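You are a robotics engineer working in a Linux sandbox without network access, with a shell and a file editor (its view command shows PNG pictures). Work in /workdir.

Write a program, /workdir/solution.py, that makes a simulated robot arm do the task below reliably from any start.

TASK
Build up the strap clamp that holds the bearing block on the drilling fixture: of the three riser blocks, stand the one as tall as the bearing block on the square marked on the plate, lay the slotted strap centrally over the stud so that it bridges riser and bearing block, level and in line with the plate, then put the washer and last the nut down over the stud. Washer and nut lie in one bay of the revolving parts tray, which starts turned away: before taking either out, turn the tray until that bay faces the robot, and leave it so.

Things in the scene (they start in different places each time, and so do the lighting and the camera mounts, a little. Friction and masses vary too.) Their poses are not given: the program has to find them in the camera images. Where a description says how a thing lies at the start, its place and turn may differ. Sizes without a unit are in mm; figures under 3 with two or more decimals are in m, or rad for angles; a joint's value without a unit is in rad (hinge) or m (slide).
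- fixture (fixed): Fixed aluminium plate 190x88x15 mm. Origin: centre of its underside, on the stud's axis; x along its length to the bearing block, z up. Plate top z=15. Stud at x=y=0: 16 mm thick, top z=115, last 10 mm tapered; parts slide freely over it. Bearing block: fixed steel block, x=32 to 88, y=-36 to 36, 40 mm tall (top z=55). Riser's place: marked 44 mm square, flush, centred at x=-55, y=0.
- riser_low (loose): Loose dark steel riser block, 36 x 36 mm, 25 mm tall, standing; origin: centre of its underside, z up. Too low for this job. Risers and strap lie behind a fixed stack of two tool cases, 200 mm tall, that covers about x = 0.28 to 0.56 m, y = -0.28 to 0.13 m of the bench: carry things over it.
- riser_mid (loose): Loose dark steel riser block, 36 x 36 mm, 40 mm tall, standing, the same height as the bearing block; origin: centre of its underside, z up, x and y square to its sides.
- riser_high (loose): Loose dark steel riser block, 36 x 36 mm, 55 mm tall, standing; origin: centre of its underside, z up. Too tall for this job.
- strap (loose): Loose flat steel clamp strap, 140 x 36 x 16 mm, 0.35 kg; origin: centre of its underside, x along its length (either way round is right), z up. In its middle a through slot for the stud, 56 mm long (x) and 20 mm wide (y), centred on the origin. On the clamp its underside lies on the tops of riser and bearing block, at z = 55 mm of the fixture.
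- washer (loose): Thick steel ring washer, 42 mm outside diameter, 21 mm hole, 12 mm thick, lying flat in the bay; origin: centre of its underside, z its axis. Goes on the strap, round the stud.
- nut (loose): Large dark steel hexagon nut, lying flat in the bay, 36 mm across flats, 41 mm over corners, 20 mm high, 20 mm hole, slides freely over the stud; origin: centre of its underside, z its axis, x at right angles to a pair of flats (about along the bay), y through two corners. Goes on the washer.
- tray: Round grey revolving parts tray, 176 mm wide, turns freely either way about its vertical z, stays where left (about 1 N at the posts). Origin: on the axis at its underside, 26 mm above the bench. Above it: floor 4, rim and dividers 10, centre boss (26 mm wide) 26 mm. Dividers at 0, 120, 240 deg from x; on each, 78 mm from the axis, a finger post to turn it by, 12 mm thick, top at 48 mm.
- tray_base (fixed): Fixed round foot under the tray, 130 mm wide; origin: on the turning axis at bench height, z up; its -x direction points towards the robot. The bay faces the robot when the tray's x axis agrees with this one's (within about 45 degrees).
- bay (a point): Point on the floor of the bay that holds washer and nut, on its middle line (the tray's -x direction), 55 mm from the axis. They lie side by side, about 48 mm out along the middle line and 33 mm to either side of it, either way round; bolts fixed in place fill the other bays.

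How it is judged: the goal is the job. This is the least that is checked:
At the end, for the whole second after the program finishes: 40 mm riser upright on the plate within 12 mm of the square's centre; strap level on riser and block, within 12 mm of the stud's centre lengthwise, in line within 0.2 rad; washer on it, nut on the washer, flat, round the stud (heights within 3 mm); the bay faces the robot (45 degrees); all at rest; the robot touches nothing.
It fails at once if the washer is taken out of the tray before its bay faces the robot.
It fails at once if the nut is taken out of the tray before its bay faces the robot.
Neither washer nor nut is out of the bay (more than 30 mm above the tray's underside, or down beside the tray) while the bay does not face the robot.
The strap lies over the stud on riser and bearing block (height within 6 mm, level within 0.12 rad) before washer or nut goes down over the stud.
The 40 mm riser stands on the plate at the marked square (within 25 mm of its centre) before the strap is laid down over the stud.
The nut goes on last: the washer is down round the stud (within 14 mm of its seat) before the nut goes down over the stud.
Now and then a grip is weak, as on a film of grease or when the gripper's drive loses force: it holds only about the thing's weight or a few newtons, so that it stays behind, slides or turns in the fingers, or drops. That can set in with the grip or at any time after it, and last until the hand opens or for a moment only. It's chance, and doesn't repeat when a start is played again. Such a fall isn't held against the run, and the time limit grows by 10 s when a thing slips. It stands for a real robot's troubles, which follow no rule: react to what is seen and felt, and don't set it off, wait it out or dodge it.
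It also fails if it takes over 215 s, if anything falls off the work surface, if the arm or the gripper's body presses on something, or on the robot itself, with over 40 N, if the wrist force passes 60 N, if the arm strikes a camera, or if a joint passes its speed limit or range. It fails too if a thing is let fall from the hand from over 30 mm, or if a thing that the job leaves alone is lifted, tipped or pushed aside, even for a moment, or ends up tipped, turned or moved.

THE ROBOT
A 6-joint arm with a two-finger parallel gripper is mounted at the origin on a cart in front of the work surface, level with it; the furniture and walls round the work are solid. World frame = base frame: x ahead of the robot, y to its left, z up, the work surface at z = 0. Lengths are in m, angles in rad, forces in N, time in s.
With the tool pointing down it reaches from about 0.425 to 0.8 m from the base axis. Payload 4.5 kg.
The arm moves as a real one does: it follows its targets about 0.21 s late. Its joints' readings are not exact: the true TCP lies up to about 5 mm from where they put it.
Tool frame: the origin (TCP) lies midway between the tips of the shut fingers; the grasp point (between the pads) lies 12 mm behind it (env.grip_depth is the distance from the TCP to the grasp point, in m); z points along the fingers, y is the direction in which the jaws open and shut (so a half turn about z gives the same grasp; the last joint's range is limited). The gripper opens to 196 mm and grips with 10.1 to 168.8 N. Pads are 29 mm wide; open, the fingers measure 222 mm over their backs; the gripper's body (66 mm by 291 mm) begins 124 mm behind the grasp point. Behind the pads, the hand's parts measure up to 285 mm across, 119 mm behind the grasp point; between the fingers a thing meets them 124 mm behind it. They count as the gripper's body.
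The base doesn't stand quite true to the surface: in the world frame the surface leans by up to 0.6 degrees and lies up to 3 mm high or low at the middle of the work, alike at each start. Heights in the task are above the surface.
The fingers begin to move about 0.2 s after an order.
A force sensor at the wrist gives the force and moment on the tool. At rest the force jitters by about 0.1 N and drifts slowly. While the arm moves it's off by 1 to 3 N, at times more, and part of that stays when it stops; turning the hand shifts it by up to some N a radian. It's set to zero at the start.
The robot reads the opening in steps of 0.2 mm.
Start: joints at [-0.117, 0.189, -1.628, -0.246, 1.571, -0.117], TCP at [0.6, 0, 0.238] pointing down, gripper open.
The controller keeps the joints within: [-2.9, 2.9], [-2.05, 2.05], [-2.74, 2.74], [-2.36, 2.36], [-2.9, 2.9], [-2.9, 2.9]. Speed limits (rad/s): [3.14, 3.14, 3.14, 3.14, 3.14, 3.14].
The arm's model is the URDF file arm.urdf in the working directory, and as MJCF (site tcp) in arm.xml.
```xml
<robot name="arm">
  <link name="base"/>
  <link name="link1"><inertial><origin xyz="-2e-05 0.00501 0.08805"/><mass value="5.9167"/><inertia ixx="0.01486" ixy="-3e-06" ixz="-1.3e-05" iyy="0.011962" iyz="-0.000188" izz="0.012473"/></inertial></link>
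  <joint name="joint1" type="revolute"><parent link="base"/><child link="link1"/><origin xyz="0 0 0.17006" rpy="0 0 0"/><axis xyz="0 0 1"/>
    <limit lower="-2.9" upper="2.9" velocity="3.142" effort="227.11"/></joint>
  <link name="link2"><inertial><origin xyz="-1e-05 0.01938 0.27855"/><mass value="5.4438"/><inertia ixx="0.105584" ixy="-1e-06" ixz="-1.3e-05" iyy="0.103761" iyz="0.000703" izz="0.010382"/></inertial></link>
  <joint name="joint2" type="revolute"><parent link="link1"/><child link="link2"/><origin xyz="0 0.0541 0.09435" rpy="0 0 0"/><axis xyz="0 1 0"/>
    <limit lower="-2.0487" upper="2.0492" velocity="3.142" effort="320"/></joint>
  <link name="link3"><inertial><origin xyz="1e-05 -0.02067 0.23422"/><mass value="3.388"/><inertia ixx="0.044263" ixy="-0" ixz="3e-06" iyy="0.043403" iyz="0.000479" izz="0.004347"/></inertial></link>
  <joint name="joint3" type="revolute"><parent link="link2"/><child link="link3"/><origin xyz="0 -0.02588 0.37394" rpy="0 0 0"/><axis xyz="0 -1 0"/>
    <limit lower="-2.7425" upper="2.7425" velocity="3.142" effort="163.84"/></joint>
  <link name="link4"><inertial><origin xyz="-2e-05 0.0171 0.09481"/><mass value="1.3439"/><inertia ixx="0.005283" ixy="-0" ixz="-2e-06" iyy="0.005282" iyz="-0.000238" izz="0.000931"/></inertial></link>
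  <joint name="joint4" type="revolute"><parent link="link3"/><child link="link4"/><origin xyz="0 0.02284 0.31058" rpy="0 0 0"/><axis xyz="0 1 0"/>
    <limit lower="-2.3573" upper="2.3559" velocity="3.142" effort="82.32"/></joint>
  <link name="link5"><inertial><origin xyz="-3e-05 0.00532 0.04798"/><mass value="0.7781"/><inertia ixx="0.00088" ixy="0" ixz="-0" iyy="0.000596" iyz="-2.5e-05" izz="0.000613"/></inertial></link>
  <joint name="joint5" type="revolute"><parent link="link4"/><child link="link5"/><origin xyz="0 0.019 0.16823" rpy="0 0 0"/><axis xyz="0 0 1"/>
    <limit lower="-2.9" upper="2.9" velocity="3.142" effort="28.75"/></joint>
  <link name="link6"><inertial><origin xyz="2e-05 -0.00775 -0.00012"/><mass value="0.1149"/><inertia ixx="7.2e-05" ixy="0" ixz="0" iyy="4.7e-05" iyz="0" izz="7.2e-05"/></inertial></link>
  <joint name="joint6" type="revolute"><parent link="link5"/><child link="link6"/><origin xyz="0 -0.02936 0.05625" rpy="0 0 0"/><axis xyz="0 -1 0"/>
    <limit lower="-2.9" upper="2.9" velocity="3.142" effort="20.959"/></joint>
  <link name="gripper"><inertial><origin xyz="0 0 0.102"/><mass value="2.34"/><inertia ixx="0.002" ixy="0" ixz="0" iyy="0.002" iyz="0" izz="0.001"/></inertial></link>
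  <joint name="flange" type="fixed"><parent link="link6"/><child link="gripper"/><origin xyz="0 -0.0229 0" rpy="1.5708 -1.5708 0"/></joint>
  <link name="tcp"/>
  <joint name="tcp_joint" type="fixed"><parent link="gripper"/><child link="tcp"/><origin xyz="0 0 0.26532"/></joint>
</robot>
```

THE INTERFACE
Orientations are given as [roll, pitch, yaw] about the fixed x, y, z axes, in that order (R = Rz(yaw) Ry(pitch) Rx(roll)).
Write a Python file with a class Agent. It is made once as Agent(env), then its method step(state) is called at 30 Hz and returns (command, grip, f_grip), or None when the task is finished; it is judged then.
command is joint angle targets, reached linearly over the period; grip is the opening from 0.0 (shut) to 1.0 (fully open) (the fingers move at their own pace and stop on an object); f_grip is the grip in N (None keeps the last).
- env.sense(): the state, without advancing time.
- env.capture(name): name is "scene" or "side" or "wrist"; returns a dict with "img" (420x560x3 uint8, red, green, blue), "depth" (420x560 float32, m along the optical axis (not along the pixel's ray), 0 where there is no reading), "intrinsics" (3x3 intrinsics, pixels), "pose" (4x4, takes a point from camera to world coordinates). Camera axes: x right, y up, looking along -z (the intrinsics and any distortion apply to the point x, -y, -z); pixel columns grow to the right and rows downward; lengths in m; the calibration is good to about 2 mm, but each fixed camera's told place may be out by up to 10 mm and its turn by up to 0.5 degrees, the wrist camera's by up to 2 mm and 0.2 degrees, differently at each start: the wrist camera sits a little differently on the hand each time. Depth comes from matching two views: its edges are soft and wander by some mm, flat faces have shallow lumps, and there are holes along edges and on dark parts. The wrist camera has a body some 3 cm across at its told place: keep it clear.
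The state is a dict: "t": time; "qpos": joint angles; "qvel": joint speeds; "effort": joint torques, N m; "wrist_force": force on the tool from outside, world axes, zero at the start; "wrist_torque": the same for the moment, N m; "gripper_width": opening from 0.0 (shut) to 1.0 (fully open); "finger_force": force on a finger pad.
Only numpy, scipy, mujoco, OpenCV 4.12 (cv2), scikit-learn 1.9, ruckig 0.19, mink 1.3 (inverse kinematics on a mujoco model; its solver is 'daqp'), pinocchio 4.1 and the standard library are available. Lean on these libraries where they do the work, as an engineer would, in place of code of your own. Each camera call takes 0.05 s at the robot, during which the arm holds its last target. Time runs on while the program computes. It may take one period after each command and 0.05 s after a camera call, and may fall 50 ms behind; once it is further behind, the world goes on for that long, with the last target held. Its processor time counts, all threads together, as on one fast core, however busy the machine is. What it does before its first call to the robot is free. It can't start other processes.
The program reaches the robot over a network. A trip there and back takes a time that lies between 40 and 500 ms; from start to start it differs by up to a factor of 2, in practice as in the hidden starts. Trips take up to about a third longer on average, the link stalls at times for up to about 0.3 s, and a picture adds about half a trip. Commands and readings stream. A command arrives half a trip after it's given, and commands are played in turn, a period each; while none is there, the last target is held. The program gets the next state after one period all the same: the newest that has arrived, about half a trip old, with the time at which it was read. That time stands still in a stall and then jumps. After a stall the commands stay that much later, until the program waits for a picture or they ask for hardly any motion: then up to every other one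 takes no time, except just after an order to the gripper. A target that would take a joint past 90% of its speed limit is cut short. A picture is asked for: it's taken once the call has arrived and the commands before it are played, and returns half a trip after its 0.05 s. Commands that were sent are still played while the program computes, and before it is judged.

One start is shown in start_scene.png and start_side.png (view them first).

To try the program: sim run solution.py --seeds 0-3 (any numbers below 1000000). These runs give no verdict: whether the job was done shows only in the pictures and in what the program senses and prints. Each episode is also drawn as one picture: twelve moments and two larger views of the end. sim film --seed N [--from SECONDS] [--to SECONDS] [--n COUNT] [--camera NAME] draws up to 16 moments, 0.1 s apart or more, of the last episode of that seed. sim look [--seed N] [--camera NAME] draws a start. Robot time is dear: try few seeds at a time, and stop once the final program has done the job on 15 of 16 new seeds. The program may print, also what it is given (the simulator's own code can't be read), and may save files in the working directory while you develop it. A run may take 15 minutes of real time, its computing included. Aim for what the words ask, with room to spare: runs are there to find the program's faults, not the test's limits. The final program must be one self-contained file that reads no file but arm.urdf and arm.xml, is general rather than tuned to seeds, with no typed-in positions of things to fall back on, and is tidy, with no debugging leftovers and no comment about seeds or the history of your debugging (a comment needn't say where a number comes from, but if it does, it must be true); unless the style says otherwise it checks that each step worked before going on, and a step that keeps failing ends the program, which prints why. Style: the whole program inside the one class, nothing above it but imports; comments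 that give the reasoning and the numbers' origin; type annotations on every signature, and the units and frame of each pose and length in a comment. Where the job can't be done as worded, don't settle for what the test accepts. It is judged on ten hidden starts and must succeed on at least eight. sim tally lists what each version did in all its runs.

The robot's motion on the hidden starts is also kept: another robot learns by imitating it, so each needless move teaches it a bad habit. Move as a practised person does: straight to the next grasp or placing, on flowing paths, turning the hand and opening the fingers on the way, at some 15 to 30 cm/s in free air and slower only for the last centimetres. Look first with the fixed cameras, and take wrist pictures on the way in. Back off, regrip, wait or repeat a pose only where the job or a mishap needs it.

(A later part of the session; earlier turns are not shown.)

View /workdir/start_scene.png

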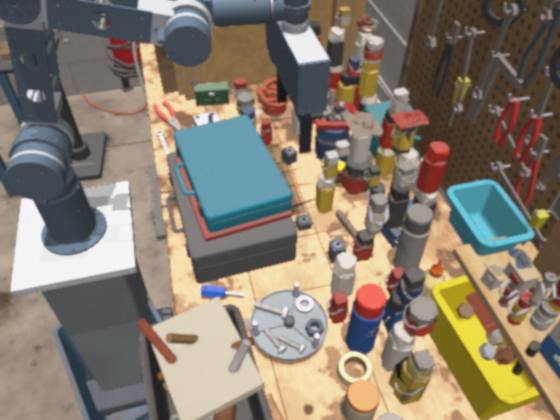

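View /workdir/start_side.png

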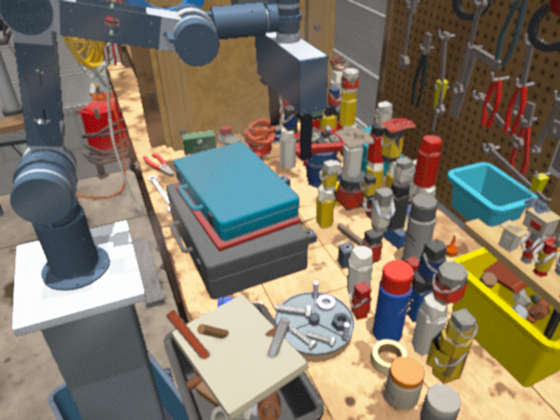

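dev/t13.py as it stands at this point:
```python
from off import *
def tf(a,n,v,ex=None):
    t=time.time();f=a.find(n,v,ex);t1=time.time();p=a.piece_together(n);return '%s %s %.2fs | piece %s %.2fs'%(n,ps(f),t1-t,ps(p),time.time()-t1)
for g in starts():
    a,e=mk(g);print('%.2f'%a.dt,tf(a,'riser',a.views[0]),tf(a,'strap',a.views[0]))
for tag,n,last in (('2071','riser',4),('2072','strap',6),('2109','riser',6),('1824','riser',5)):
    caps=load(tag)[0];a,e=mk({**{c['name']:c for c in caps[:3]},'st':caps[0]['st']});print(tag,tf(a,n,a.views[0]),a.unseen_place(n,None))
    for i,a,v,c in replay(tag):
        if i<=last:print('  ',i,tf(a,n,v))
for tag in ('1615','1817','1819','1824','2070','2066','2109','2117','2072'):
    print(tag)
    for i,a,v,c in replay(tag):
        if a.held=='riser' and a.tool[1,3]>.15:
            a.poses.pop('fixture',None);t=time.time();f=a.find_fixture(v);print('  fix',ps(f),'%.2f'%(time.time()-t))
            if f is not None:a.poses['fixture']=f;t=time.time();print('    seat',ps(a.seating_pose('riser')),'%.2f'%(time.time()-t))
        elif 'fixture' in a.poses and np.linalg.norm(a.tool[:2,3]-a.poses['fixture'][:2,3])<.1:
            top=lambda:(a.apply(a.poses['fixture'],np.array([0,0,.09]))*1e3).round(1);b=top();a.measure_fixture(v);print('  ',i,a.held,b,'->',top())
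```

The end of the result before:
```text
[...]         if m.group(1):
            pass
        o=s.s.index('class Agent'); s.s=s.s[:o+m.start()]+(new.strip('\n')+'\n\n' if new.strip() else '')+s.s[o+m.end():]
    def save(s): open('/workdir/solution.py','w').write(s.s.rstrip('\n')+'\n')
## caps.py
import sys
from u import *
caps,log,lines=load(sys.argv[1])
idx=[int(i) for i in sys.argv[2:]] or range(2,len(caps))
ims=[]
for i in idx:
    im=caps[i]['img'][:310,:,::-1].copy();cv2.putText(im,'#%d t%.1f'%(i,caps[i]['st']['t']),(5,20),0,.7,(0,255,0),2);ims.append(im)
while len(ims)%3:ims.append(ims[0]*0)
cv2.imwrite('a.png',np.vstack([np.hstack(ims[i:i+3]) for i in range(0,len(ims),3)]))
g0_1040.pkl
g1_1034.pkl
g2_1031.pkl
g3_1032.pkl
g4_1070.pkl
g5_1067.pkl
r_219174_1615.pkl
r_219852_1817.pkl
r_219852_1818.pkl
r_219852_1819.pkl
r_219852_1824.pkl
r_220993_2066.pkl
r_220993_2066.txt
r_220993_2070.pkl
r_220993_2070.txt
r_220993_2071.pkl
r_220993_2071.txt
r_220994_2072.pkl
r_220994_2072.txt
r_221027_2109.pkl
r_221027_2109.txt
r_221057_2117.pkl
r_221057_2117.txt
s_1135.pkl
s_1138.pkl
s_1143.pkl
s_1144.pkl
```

```bash
cd /workdir; sed -n 1400,1640p solution.py; python dev/t13.py 2>&1 || (cd dev; python t13.py)
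```

```text
            return self.agreement(name, view, pose), pose

        score, pose = (0.0, None) if expected is None else confirm(expected)
        if score < 0.75:
            # Only a part that has fallen or turned in the fingers may show its side.
            side = {"riser": (0,), "strap": (1,), "washer": (), "nut": (0,)}[name]
            guesses = self.guesses(view, self.SIZE[name], (2, *side) if gripped or name in self.fallen else (2,))
            rated = [(self.agreement(name, view, guess), guess) for guess in guesses
                     if not gripped or np.linalg.norm(guess[:3, 3] - expected[:3, 3]) < 0.04]
            rated = (pair for pair in sorted(rated, key=lambda pair: -pair[0])
                     if pair[0] > 0.2 and (gripped or self.is_supported(name, view, pair[1])))
            for _, guess in itertools.islice(rated, 3):
                score, pose = max((score, pose), confirm(guess), key=lambda pair: pair[0])
                if score > 0.9:
                    break
        if score < 0.75 and not gripped and (pieced := self.piece_together(name)) is not None:
            score, pose = 1.0, pieced
        if score < 0.4:
            return None
        # A small face gives its tilt to a degree or two; lying flat, it has the bench's.
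        axis, up = np.argmax(np.abs(pose[2, :3])), self.normal(view.bench)
        upper = pose[:3, axis] * np.sign(pose[2, axis])
        if not gripped and self.angle(upper, up) < (0.07 if name in self.fallen else 0.2):
            top = pose[:3, 3] + upper * self.SIZE[name][axis] / 2
            pose = self.frame(self.swing(upper, up) @ pose[:3, :3], top - up * self.SIZE[name][axis] / 2)
        if name == "riser" and name in self.fallen and axis == 2 and not gripped:
            if self.shows_mark(view, pose) == (pose[2, 2] < 0):
                pose = pose @ self.frame(self.DOWN)
        return pose

    def piece_together(self, name: str) -> Optional[np.ndarray]:
        """The pose (world) of a half-hidden part that lies flat on the bench, from all pictures
        since it last moved, or None."""
        size, views = self.SIZE[name], self.views[self.moved[name]:][-8:]
        period = {"riser": 90, "strap": 180, "washer": 3, "nut": 60}[name]
        place = self.match_level(views, size[2], size[0], period, lambda points: self.distance(name, points))
        return None if place is None else place @ self.frame(np.eye(3), (0, 0, size[2] / 2))

    def match_level(self, views: list[View], height: float, length: float, period: int,
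                    outline: Callable[[np.ndarray], np.ndarray]) -> Optional[np.ndarray]:
        """Find a flat top `height` (m) above the bench, of which as little as a fifth may show.

        `outline` gives signed distances (m) of points in its own frame at z = 0; it is `length`
        (m) long and repeats after `period` degrees. Returns its pose (world) at bench level.
        """
        if not views:
            return None
        cell, corner = 0.002, np.array([0.3, -0.52])
        grid = np.indices((240, 500)).reshape(2, -1).T * cell + corner
        # Two layers: where the cameras met that level, and where they saw past it.
        evidence = np.zeros((len(grid), 2), np.float32)
        for view in views:
            level = grid @ view.bench[:2] + view.bench[2] + height
            pixels, depth = self.project(view, np.column_stack([grid, level]))
            beyond = self.read(view.depth, pixels) - depth
            evidence[(np.abs(beyond) < 0.0028) & ~self.read(view.steep, pixels)] = 1, 0
            evidence[beyond > 0.004] = 0, 1
        if "fixture" in self.poses:    # its plate is about as high as the strap
            local = self.apply(np.linalg.inv(self.poses["fixture"]), np.pad(grid, ((0, 0), (0, 1))))
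            evidence[np.all(np.abs(local[:, :2]) < (0.1, 0.049), axis=1)] = 0
        half = int(length / cell * 0.5) + 12
        evidence = np.pad(evidence.reshape(240, 500, 2), ((2 * half,) * 2, (2 * half,) * 2, (0, 0)))
        offsets = np.pad((np.indices((2 * half + 1,) * 2).reshape(2, -1).T - half) * cell, ((0, 0), (0, 1)))
        angles = np.radians(np.arange(0, period, 3))
        gaps = np.array([outline(offsets @ self.yaw(angle)) for angle in angles]).reshape(-1, 2 * half + 1, 2 * half + 1)
        face, moat = gaps < -0.001, (gaps > 0.002) & (gaps < 0.008)
        weights = np.stack([face - 3.0 * moat, 0.3 * moat - 3.0 * face], axis=-1).astype(np.float32)
        area = face[0].sum()
        _, _, boxes, middles = cv2.connectedComponentsWithStats((evidence[..., 0] > 0).astype(np.uint8))
        patches = [i for i in np.argsort(-boxes[:, 4]) if 0.08 * area < boxes[i, 4] < 1.3 * area]
        best, most = None, 0.0
        for column, row in middles[patches[:4]].astype(int):
            crop = evidence[row - 2 * half:row + 2 * half + 1, column - 2 * half:column + 2 * half + 1]
            scores = np.array([cv2.matchTemplate(crop, each, cv2.TM_CCORR) for each in weights])
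            turn, i, j = np.unravel_index(np.argmax(scores), scores.shape)
            met, passed = crop[i:i + 2 * half + 1, j:j + 2 * half + 1].transpose(2, 0, 1)
            shown = met[face[turn]].sum()
            if (scores.max() > most and shown > 0.2 * area
                    and passed[face[turn]].sum() + met[moat[turn]].sum() < 0.08 * shown):
                # Where hidden sides leave some play, take the middle of it.
                turns, rows, columns = np.nonzero(scores > 0.97 * scores.max())
                angle = np.angle(np.mean(np.exp(1j * angles[turns] * 360 / period))) * period / 360
                place = corner + cell * (np.array([row + rows.mean(), column + columns.mean()]) - 3 * half)
                bench = views[-1].bench
                level = self.swing(np.eye(3)[2], self.normal(bench))
                best, most = self.frame(level @ self.yaw(angle), (*place, bench @ [*place, 1])), scores.max()
        return best

    def shows_mark(self, view: View, riser: np.ndarray) -> Optional[bool]:
        """Whether the upper face of a riser at this pose (world) is its top, which in the pictures
        has a dark hole 10 mm wide with a bright rim. None if the face's middle is hidden."""
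        offsets = np.indices((19, 19)).reshape(2, -1).T * 0.001 - 0.009
        face = np.column_stack([offsets, np.full(len(offsets), 0.02 * np.sign(riser[2, 2]))])
        pixels, depth = self.project(view, self.apply(riser, face))
        if np.mean(np.abs(self.read(view.depth, pixels) - depth) < 0.004) < 0.8:
            return None
        shades, radius = self.read(view.image[..., 1], pixels), np.hypot(*offsets.T)
        return bool(np.percentile(shades[radius > 0.004], 85) > 1.8 * np.median(shades[radius < 0.003]))

    def rings_stud(self, name: str, view: View) -> bool:
        """Whether a washer's or nut's top face shows round the stud, flat and at its height.
        The stud hides too much of it there for a fit, but also leaves it little play."""
        if "fixture" not in self.poses:
            return False
        fixture, top = self.poses["fixture"], self.SEAT[name][2] + self.SIZE[name][2] / 2
        x, y, z = self.apply(np.linalg.inv(fixture), self.window(view, self.apply(
            fixture, np.array([0, 0, top])), 0.025)[0]).T
        ring = np.abs(np.hypot(x, y) - 0.0145) < 0.0015
        level = ring & (np.abs(z - top) < 0.002)
        # Seen from one side, it must show in most of twelve sectors.
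        sectors = np.bincount((np.arctan2(y[level], x[level]) * 6 / np.pi % 12).astype(int))
        return bool(np.sum(sectors >= 4) >= 7 and level.sum() > 0.6 * ring.sum())

    def find_fixture(self, view: View) -> Optional[np.ndarray]:
        """The fixture's pose (world), from its bearing block's top, or None."""
        block = self.match_level([view], 0.055, 0.072, 180, lambda points: np.max(
            np.abs(points[:, :2]) - (0.028, 0.036), axis=1))
        if block is None:
            return None
        pose = max((block @ self.frame(self.yaw(turn)) @ self.frame(np.eye(3), (-0.06, 0, 0))
                    for turn in (0, np.pi)), key=lambda pose: self.fixture_points(view, pose, 0.004))
        pose = self.refine("fixture", view, self.refine("fixture", view, pose))
        return pose if self.fixture_points(view, pose, 0.002) > 0.7 else None

    def fixture_points(self, view: View, pose: np.ndarray, tolerance: float) -> float:
        """The share of the points over the plate that lie on a fixture at this pose (world)."""
        local = self.apply(np.linalg.inv(pose), self.window(view, pose[:3, 3], 0.12)[0][::7])
        local = local[np.all(np.abs(local) < (0.095, 0.044, 0.06), axis=1)]
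        if np.sum(local[:, 0] < 0) < 100:
            return 0.0
        return float(np.mean(np.abs(self.distance("fixture", local)) < tolerance))

    def measure_fixture(self, view: View) -> None:
        """Sharpen the fixture's pose from a picture taken close above it."""
        self.poses["fixture"] = self.refine("fixture", view, self.poses["fixture"])

    def find_tray(self) -> np.ndarray:
        """The tray's rough place (pose, world; turn unknown): the best 176 mm disc in the map
        that stands as high as the tray and its load, with lower ground round it."""
        x, y = self.grid
        ground = self.bench[0] * x + self.bench[1] * y + self.bench[2]
        height = self.height_map() - ground
        radius = np.hypot(*(np.indices((45, 45)) - 22)) * self.CELL
        disc = ((radius < 0.088) * 1.0 - ((radius > 0.093) & (radius < 0.11))) / np.sum(radius < 0.088)
        match = cv2.filter2D(((height > 0.02) & (height < 0.06)).astype(np.float32), -1, disc)
        match *= np.hypot(x, y) < 0.8
        best = np.unravel_index(np.argmax(match), self.MAP_SHAPE)
        if match[best] < 0.5:
            raise self.GiveUp("the fixed cameras do not show the tray")
        return self.frame(np.eye(3), (x[best], y[best], ground[best] + self.TRAY_BASE))

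    def measure_tray(self, view: View, names: list[str]) -> None:
        """Measure the tray's pose. Its shape repeats every third of a turn; the named parts
        that lie in it say which third is the bay."""
        tray = self.poses["tray"]
        points, steep = self.window(view, tray[:3, 3], 0.12)
        x, y, z = self.apply(np.linalg.inv(tray), points[~steep]).T
        tops = (np.abs(np.hypot(x, y) - self.POST_RADIUS) < 0.014) & (np.abs(z - self.POST_TOP) < 0.006)
        if tops.sum() < 10:
            raise self.Mishap("no finger post of the tray is in view")
        # The posts' flat tops, folded into one third of a turn, pile up at one bearing.
        folded = np.exp(3j * np.arctan2(y[tops], x[tops]))
        peak = folded[np.argmax((np.abs(np.subtract.outer(folded, folded)) < 0.35).sum(axis=1))]
        turn = np.angle(folded[np.abs(folded - peak) < 0.6].mean()) / 3
        tray = self.refine("tray", view, tray @ self.frame(self.yaw(turn)))
        self.poses["tray"] = tray = self.refine("tray", view, tray)
        load = [self.poses[name][:3, 3] for name in names if self.in_tray(name)]
        if not load:
            raise self.Mishap("neither washer nor nut shows in the tray")
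        x, y, _ = self.apply(np.linalg.inv(tray), np.mean(load, axis=0))
        third = 2 * np.pi / 3
        self.poses["tray"] = tray @ self.frame(self.yaw(np.round(np.arctan2(-y, -x) / third) * third))
        # The posts' tops go into the map even if the hand hides them.
        around = np.exp(1j * np.linspace(0, 2 * np.pi, 12, endpoint=False))
        tops = np.add.outer(self.POST_RADIUS * around[::4], 0.006 * around).ravel()
        self.add_obstacles(self.apply(tray, np.column_stack([tops.real, tops.imag, np.full(36, self.POST_TOP)])))

    # ------------------------------------------------------------------ geometry

    def to_row(self, tool: np.ndarray) -> np.ndarray:
        """A tool pose (world) as x, y, z (m), lean about x and y, and yaw (rad). Yaw is kept
        within half a turn of the azimuth, so blending two rows never overwinds the wrist."""
        lean = self.swing(self.DOWN[:, 2], tool[:3, 2])
        side = lean.T @ tool[:3, 0]
        azimuth = np.arctan2(tool[1, 3], tool[0, 3])
        return np.array([*tool[:3, 3], *cv2.Rodrigues(lean)[0][:2, 0],
                         azimuth + self.wrap(np.arctan2(side[1], side[0]) - azimuth)])

    def to_rotation(self, rows: np.ndarray) -> np.ndarray:
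        lean = Rotation.from_rotvec(rows[..., 3:] * (1, 1, 0))
        return (lean * Rotation.from_rotvec(rows[..., 3:] * (0, 0, 1))).as_matrix() @ self.DOWN

    def to_pose(self, row: np.ndarray) -> np.ndarray:
        return self.frame(self.to_rotation(row), row[:3])

    @staticmethod
    def frame(rotation: np.ndarray, place: Any = (0, 0, 0)) -> np.ndarray:
        pose = np.eye(4)
        pose[:3, :3], pose[:3, 3] = rotation, place
        return pose

    @staticmethod
    def apply(pose: np.ndarray, points: np.ndarray) -> np.ndarray:
        return points @ pose[:3, :3].T + pose[:3, 3]

    @staticmethod
    def nearby(points: np.ndarray, centre: np.ndarray, radius: float) -> np.ndarray:
        """The points within `radius` (m) of a centre, seen from above."""
        return points[np.hypot(*(points[:, :2] - centre[:2]).T) < radius]

    @staticmethod
    def yaw(angle: float) -> np.ndarray:
        return cv2.Rodrigues(np.array([0.0, 0.0, angle]))[0]

    @staticmethod
    def swing(start: np.ndarray, end: np.ndarray) -> np.ndarray:
        """The least rotation that takes one unit vector to another."""
        cross = np.outer(end, start) - np.outer(start, end)
        return np.eye(3) + cross + cross @ cross / max(1 + start @ end, 1e-9)

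    @staticmethod
    def angle(first: np.ndarray, second: np.ndarray) -> float:
        return float(np.arccos(np.clip(first @ second, -1, 1)))

    @staticmethod
    def normal(plane: np.ndarray) -> np.ndarray:
        """The upward unit normal of the plane z = [x, y, 1] @ plane."""
        return np.array([-plane[0], -plane[1], 1.0]) / np.sqrt(1 + plane[:2] @ plane[:2])

    @staticmethod
    def wrap(angle: float) -> float:
        return (angle + np.pi) % (2 * np.pi) - np.pi
0.59 riser (632.1 -160.0 20.3 yaw 171.8 tilt 0.5) 0.10s | piece None 0.07s strap (619.0 107.5 10.2 yaw 74.0 tilt 0.5) 0.05s | piece (620.0 105.9 9.4 yaw 75.0 tilt 0.5) 0.75s
0.51 riser (670.4 91.3 20.1 yaw 79.1 tilt 0.3) 0.05s | piece (671.1 89.9 19.1 yaw -12.0 tilt 0.3) 0.07s strap (600.1 138.4 8.5 yaw 77.8 tilt 0.3) 0.06s | piece (601.0 137.0 7.5 yaw 78.0 tilt 0.3) 0.77s
0.49 riser (690.2 98.5 19.9 yaw 177.2 tilt 0.4) 0.05s | piece (690.1 96.9 18.9 yaw 0.0 tilt 0.4) 0.07s strap (616.4 126.0 8.4 yaw 81.7 tilt 0.4) 0.05s | piece (618.0 126.0 7.4 yaw 81.0 tilt 0.4) 0.73s
0.52 riser (635.6 -136.5 18.8 yaw 155.8 tilt 0.5) 0.08s | piece (636.1 -135.4 17.7 yaw -25.2 tilt 0.5) 0.07s strap (603.2 135.5 9.0 yaw 86.1 tilt 0.5) 0.06s | piece (604.0 133.9 8.0 yaw 87.0 tilt 0.5) 0.53s
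0.51 riser (606.7 -132.5 18.7 yaw 71.8 tilt 0.4) 0.07s | piece (608.1 -131.1 17.7 yaw -15.0 tilt 0.4) 0.08s strap (679.7 180.6 7.9 yaw 102.7 tilt 0.4) 0.06s | piece (680.0 179.0 7.0 yaw -78.0 tilt 0.4) 0.54s
1.08 riser (614.5 -49.9 19.3 yaw 74.0 tilt 0.5) 0.08s | piece (616.1 -50.1 18.3 yaw -15.0 tilt 0.5) 0.07s strap (565.4 220.6 8.1 yaw -74.0 tilt 0.5) 0.57s | piece (565.4 220.6 8.1 yaw -74.0 tilt 0.5) 0.51s
0.53 riser (642.5 14.8 21.2 yaw 87.6 tilt 0.4) 0.06s | piece None 0.07s strap (613.2 202.6 10.4 yaw 90.0 tilt 0.4) 0.05s | piece (614.0 200.9 9.5 yaw 90.0 tilt 0.4) 0.52s
0.53 riser (633.8 -288.5 18.8 yaw 176.7 tilt 0.3) 0.09s | piece (636.1 -287.0 17.5 yaw 0.0 tilt 0.3) 0.07s strap (641.2 157.2 7.5 yaw 93.1 tilt 0.3) 0.05s | piece (642.0 157.0 6.5 yaw -87.0 tilt 0.3) 0.52s
0.50 riser (662.9 72.3 21.1 yaw 6.1 tilt 0.5) 0.05s | piece (663.4 69.9 20.1 yaw 7.0 tilt 0.5) 0.07s strap (641.6 217.5 10.1 yaw 112.7 tilt 0.5) 0.05s | piece (642.0 215.9 9.2 yaw -66.0 tilt 0.5) 0.50s
0.51 riser (607.9 -131.5 20.0 yaw 16.6 tilt 0.2) 0.08s | piece None 0.07s strap (674.8 124.3 8.6 yaw 91.5 tilt 0.2) 0.06s | piece (675.0 124.0 8.0 yaw -88.5 tilt 0.2) 0.50s
2071 riser None 0.08s | piece None 0.03s [0.58  0.275]
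   3 riser None 0.17s | piece None 0.10s
   4 riser (629.6 -324.1 17.7 yaw -15.8 tilt 0.4) 0.22s | piece (629.6 -324.1 17.7 yaw -15.8 tilt 0.4) 0.14s
2072 strap None 0.52s | piece None 0.50s [0.58 0.27]
   3 strap None 0.54s | piece None 0.51s
   4 strap (554.1 259.0 9.0 yaw -78.0 tilt 0.4) 0.77s | piece (554.1 259.0 9.0 yaw -78.0 tilt 0.4) 0.75s
   5 strap (554.1 259.0 8.8 yaw -78.0 tilt 0.4) 0.91s | piece (554.1 259.0 8.8 yaw -78.0 tilt 0.4) 0.80s
   6 strap None 0.84s | piece None 0.80s
2109 riser (660.1 -61.4 18.8 yaw 85.8 tilt 0.4) 0.15s | piece None 0.06s [0.575 0.27 ]
   3 riser None 0.14s | piece None 0.09s
   4 riser (659.9 -61.8 20.0 yaw -178.1 tilt 0.2) 0.18s | piece None 0.11s
   5 riser None 0.19s | piece None 0.13s
   6 riser None 0.18s | piece None 0.14s
1824 riser None 0.07s | piece None 0.03s [0.58  0.275]
   3 riser None 0.07s | piece None 0.05s
   4 riser (627.6 -323.5 17.6 yaw -13.5 tilt 0.4) 0.28s | piece (627.6 -323.5 17.6 yaw -13.5 tilt 0.4) 0.20s
   5 riser (629.1 -324.6 18.4 yaw -15.8 tilt 0.4) 0.32s | piece (629.1 -324.6 18.4 yaw -15.8 tilt 0.4) 0.21s
1615
  fix (443.8 296.3 1.6 yaw 84.0 tilt 0.1) 0.25
    seat (438.2 242.4 32.5 yaw 84.0 tilt 10.1) 0.02
   5 None [444.1 296.3  91.5] -> [445.4 295.2  91.9]
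   7 strap [445.2 295.3  91.9] -> [444.3 296.1  91.9]
   8 None [445.2 295.3  91.9] -> [444.4 295.8  91.4]
   11 washer [444.4 295.8  91.6] -> [444.7 294.3  92. ]
   12 None [444.4 295.8  91.6] -> [445.3 295.3  91.8]
1817
  fix (506.9 311.1 0.6 yaw 90.5 tilt 0.8) 0.24
    seat (507.8 256.9 31.7 yaw 90.3 tilt 10.0) 0.02
   5 None [508.2 311.1  90.6] -> [506.8 311.7  91.7]
   7 strap [506.8 311.7  91.7] -> [508.4 312.   91.9]
   8 None [506.8 311.7  91.7] -> [507.4 311.3  91.6]
   11 washer [507.4 311.2  91.7] -> [507.4 311.3  91.9]
   12 None [507.4 311.2  91.7] -> [506.4 310.9  91.8]
   14 nut [506.5 310.9  91.8] -> [507.1 310.6  92. ]
   15 None [506.5 310.9  91.8] -> [506.5 310.4  92.4]
1819
  fix None 0.05
  fix (453.5 273.6 -0.8 yaw 92.6 tilt 0.4) 0.27
    seat (456.3 216.9 29.7 yaw -87.3 tilt 14.8) 0.02
   6 None [453.6 273.6  89.2] -> [453.1 274.2  89.5]
   8 strap [453.1 274.2  89.5] -> [453.6 275.2  89.8]
   9 None [453.1 274.2  89.5] -> [452.8 275.1  89.4]
   15 washer [452.8 275.1  89.4] -> [453.2 274.5  89.5]
   16 None [452.8 275.1  89.4] -> [452.5 274.7  89.4]
   18 nut [452.5 274.7  89.4] -> [452.7 273.9  89.8]
   19 None [452.5 274.7  89.4] -> [453.3 274.4  89.1]
1824
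  fix (510.2 306.2 1.5 yaw 83.0 tilt 0.1) 0.25
    seat (504.5 259.5 29.6 yaw 83.0 tilt 0.1) 0.02
   7 None [510.4 306.1  91.5] -> [511.  307.1  91.4]
   9 strap [511.  307.1  91.4] -> [511.6 305.8  91.4]
   10 None [511.  307.1  91.4] -> [512.  305.9  91.4]
   15 washer [512.  305.9  91.4] -> [511.5 306.1  91.8]
   16 None [512.  305.9  91.4] -> [510.4 306.   91.7]
   17 None [510.4 306.   91.7] -> [510.6 306.5  91.6]
   19 nut [510.4 306.   91.7] -> [510.5 306.6  91.7]
   20 None [510.4 306.   91.7] -> [509.4 305.8  91.5]
2070
  fix (457.2 283.2 0.1 yaw 82.8 tilt 0.5) 0.24
    seat (450.6 229.1 29.8 yaw 82.7 tilt 5.1) 0.02
   5 None [457.6 283.1  90.1] -> [457.4 283.   90.5]
   7 strap [457.4 282.9  90.8] -> [457.1 281.6  90.7]
   8 None [457.4 282.9  90.8] -> [456.4 282.2  90.6]
   11 washer [456.4 282.2  90.7] -> [457.3 280.8  90.7]
   12 None [456.4 282.2  90.7] -> [457.8 281.   90.4]
   14 nut [457.8 281.   90.6] -> [457.8 281.5  90.5]
   15 None [457.8 281.   90.6] -> [457.8 282.   90.1]
2066
  fix (451.9 277.0 -1.1 yaw 92.9 tilt 0.3) 0.25
    seat (454.8 222.6 29.6 yaw 92.9 tilt 10.3) 0.02
   6 None [452.4 276.6  88.9] -> [451.5 276.9  90.2]
   8 strap [451.5 276.9  90.2] -> [452.9 275.5  89.8]
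   9 None [451.5 276.9  90.2] -> [452.7 274.9  89.5]
   12 washer [452.7 274.9  89.5] -> [453.4 274.6  89.8]
   13 None [452.7 274.9  89.5] -> [453.  274.9  89.5]
   15 nut [453.  274.9  89.5] -> [453.1 274.8  89.6]
   16 None [453.  274.9  89.5] -> [453.2 274.9  88.9]
2109
  fix (421.3 334.6 1.5 yaw 87.8 tilt 0.3) 0.25
    seat (419.4 280.3 32.4 yaw 87.8 tilt 10.2) 0.02
   14 None [421.8 334.3  91.5] -> [422.2 334.1  91.3]
   16 strap [422.1 334.   91.4] -> [423.  332.6  91.6]
   17 None [422.1 334.   91.4] -> [422.4 332.7  91.3]
   20 washer [422.4 332.7  91.3] -> [423.4 331.   91.5]
   21 None [422.4 332.7  91.3] -> [424.8 331.5  91.3]
   23 nut [424.8 331.5  91.3] -> [424.3 331.1  91.4]
   24 None [424.8 331.5  91.3] -> [424.8 331.7  91.3]
2117
  fix (536.8 271.8 0.0 yaw 93.9 tilt 0.7) 0.25
    seat (540.8 217.0 28.5 yaw 93.9 tilt 0.7) 0.02
2072
  fix (437.9 332.8 2.9 yaw 89.6 tilt 0.1) 0.35
    seat (437.5 277.0 35.2 yaw 89.6 tilt 15.0) 0.02
   5 None [438.2 332.9  93. ] -> [438.8 331.4  92.7]
```

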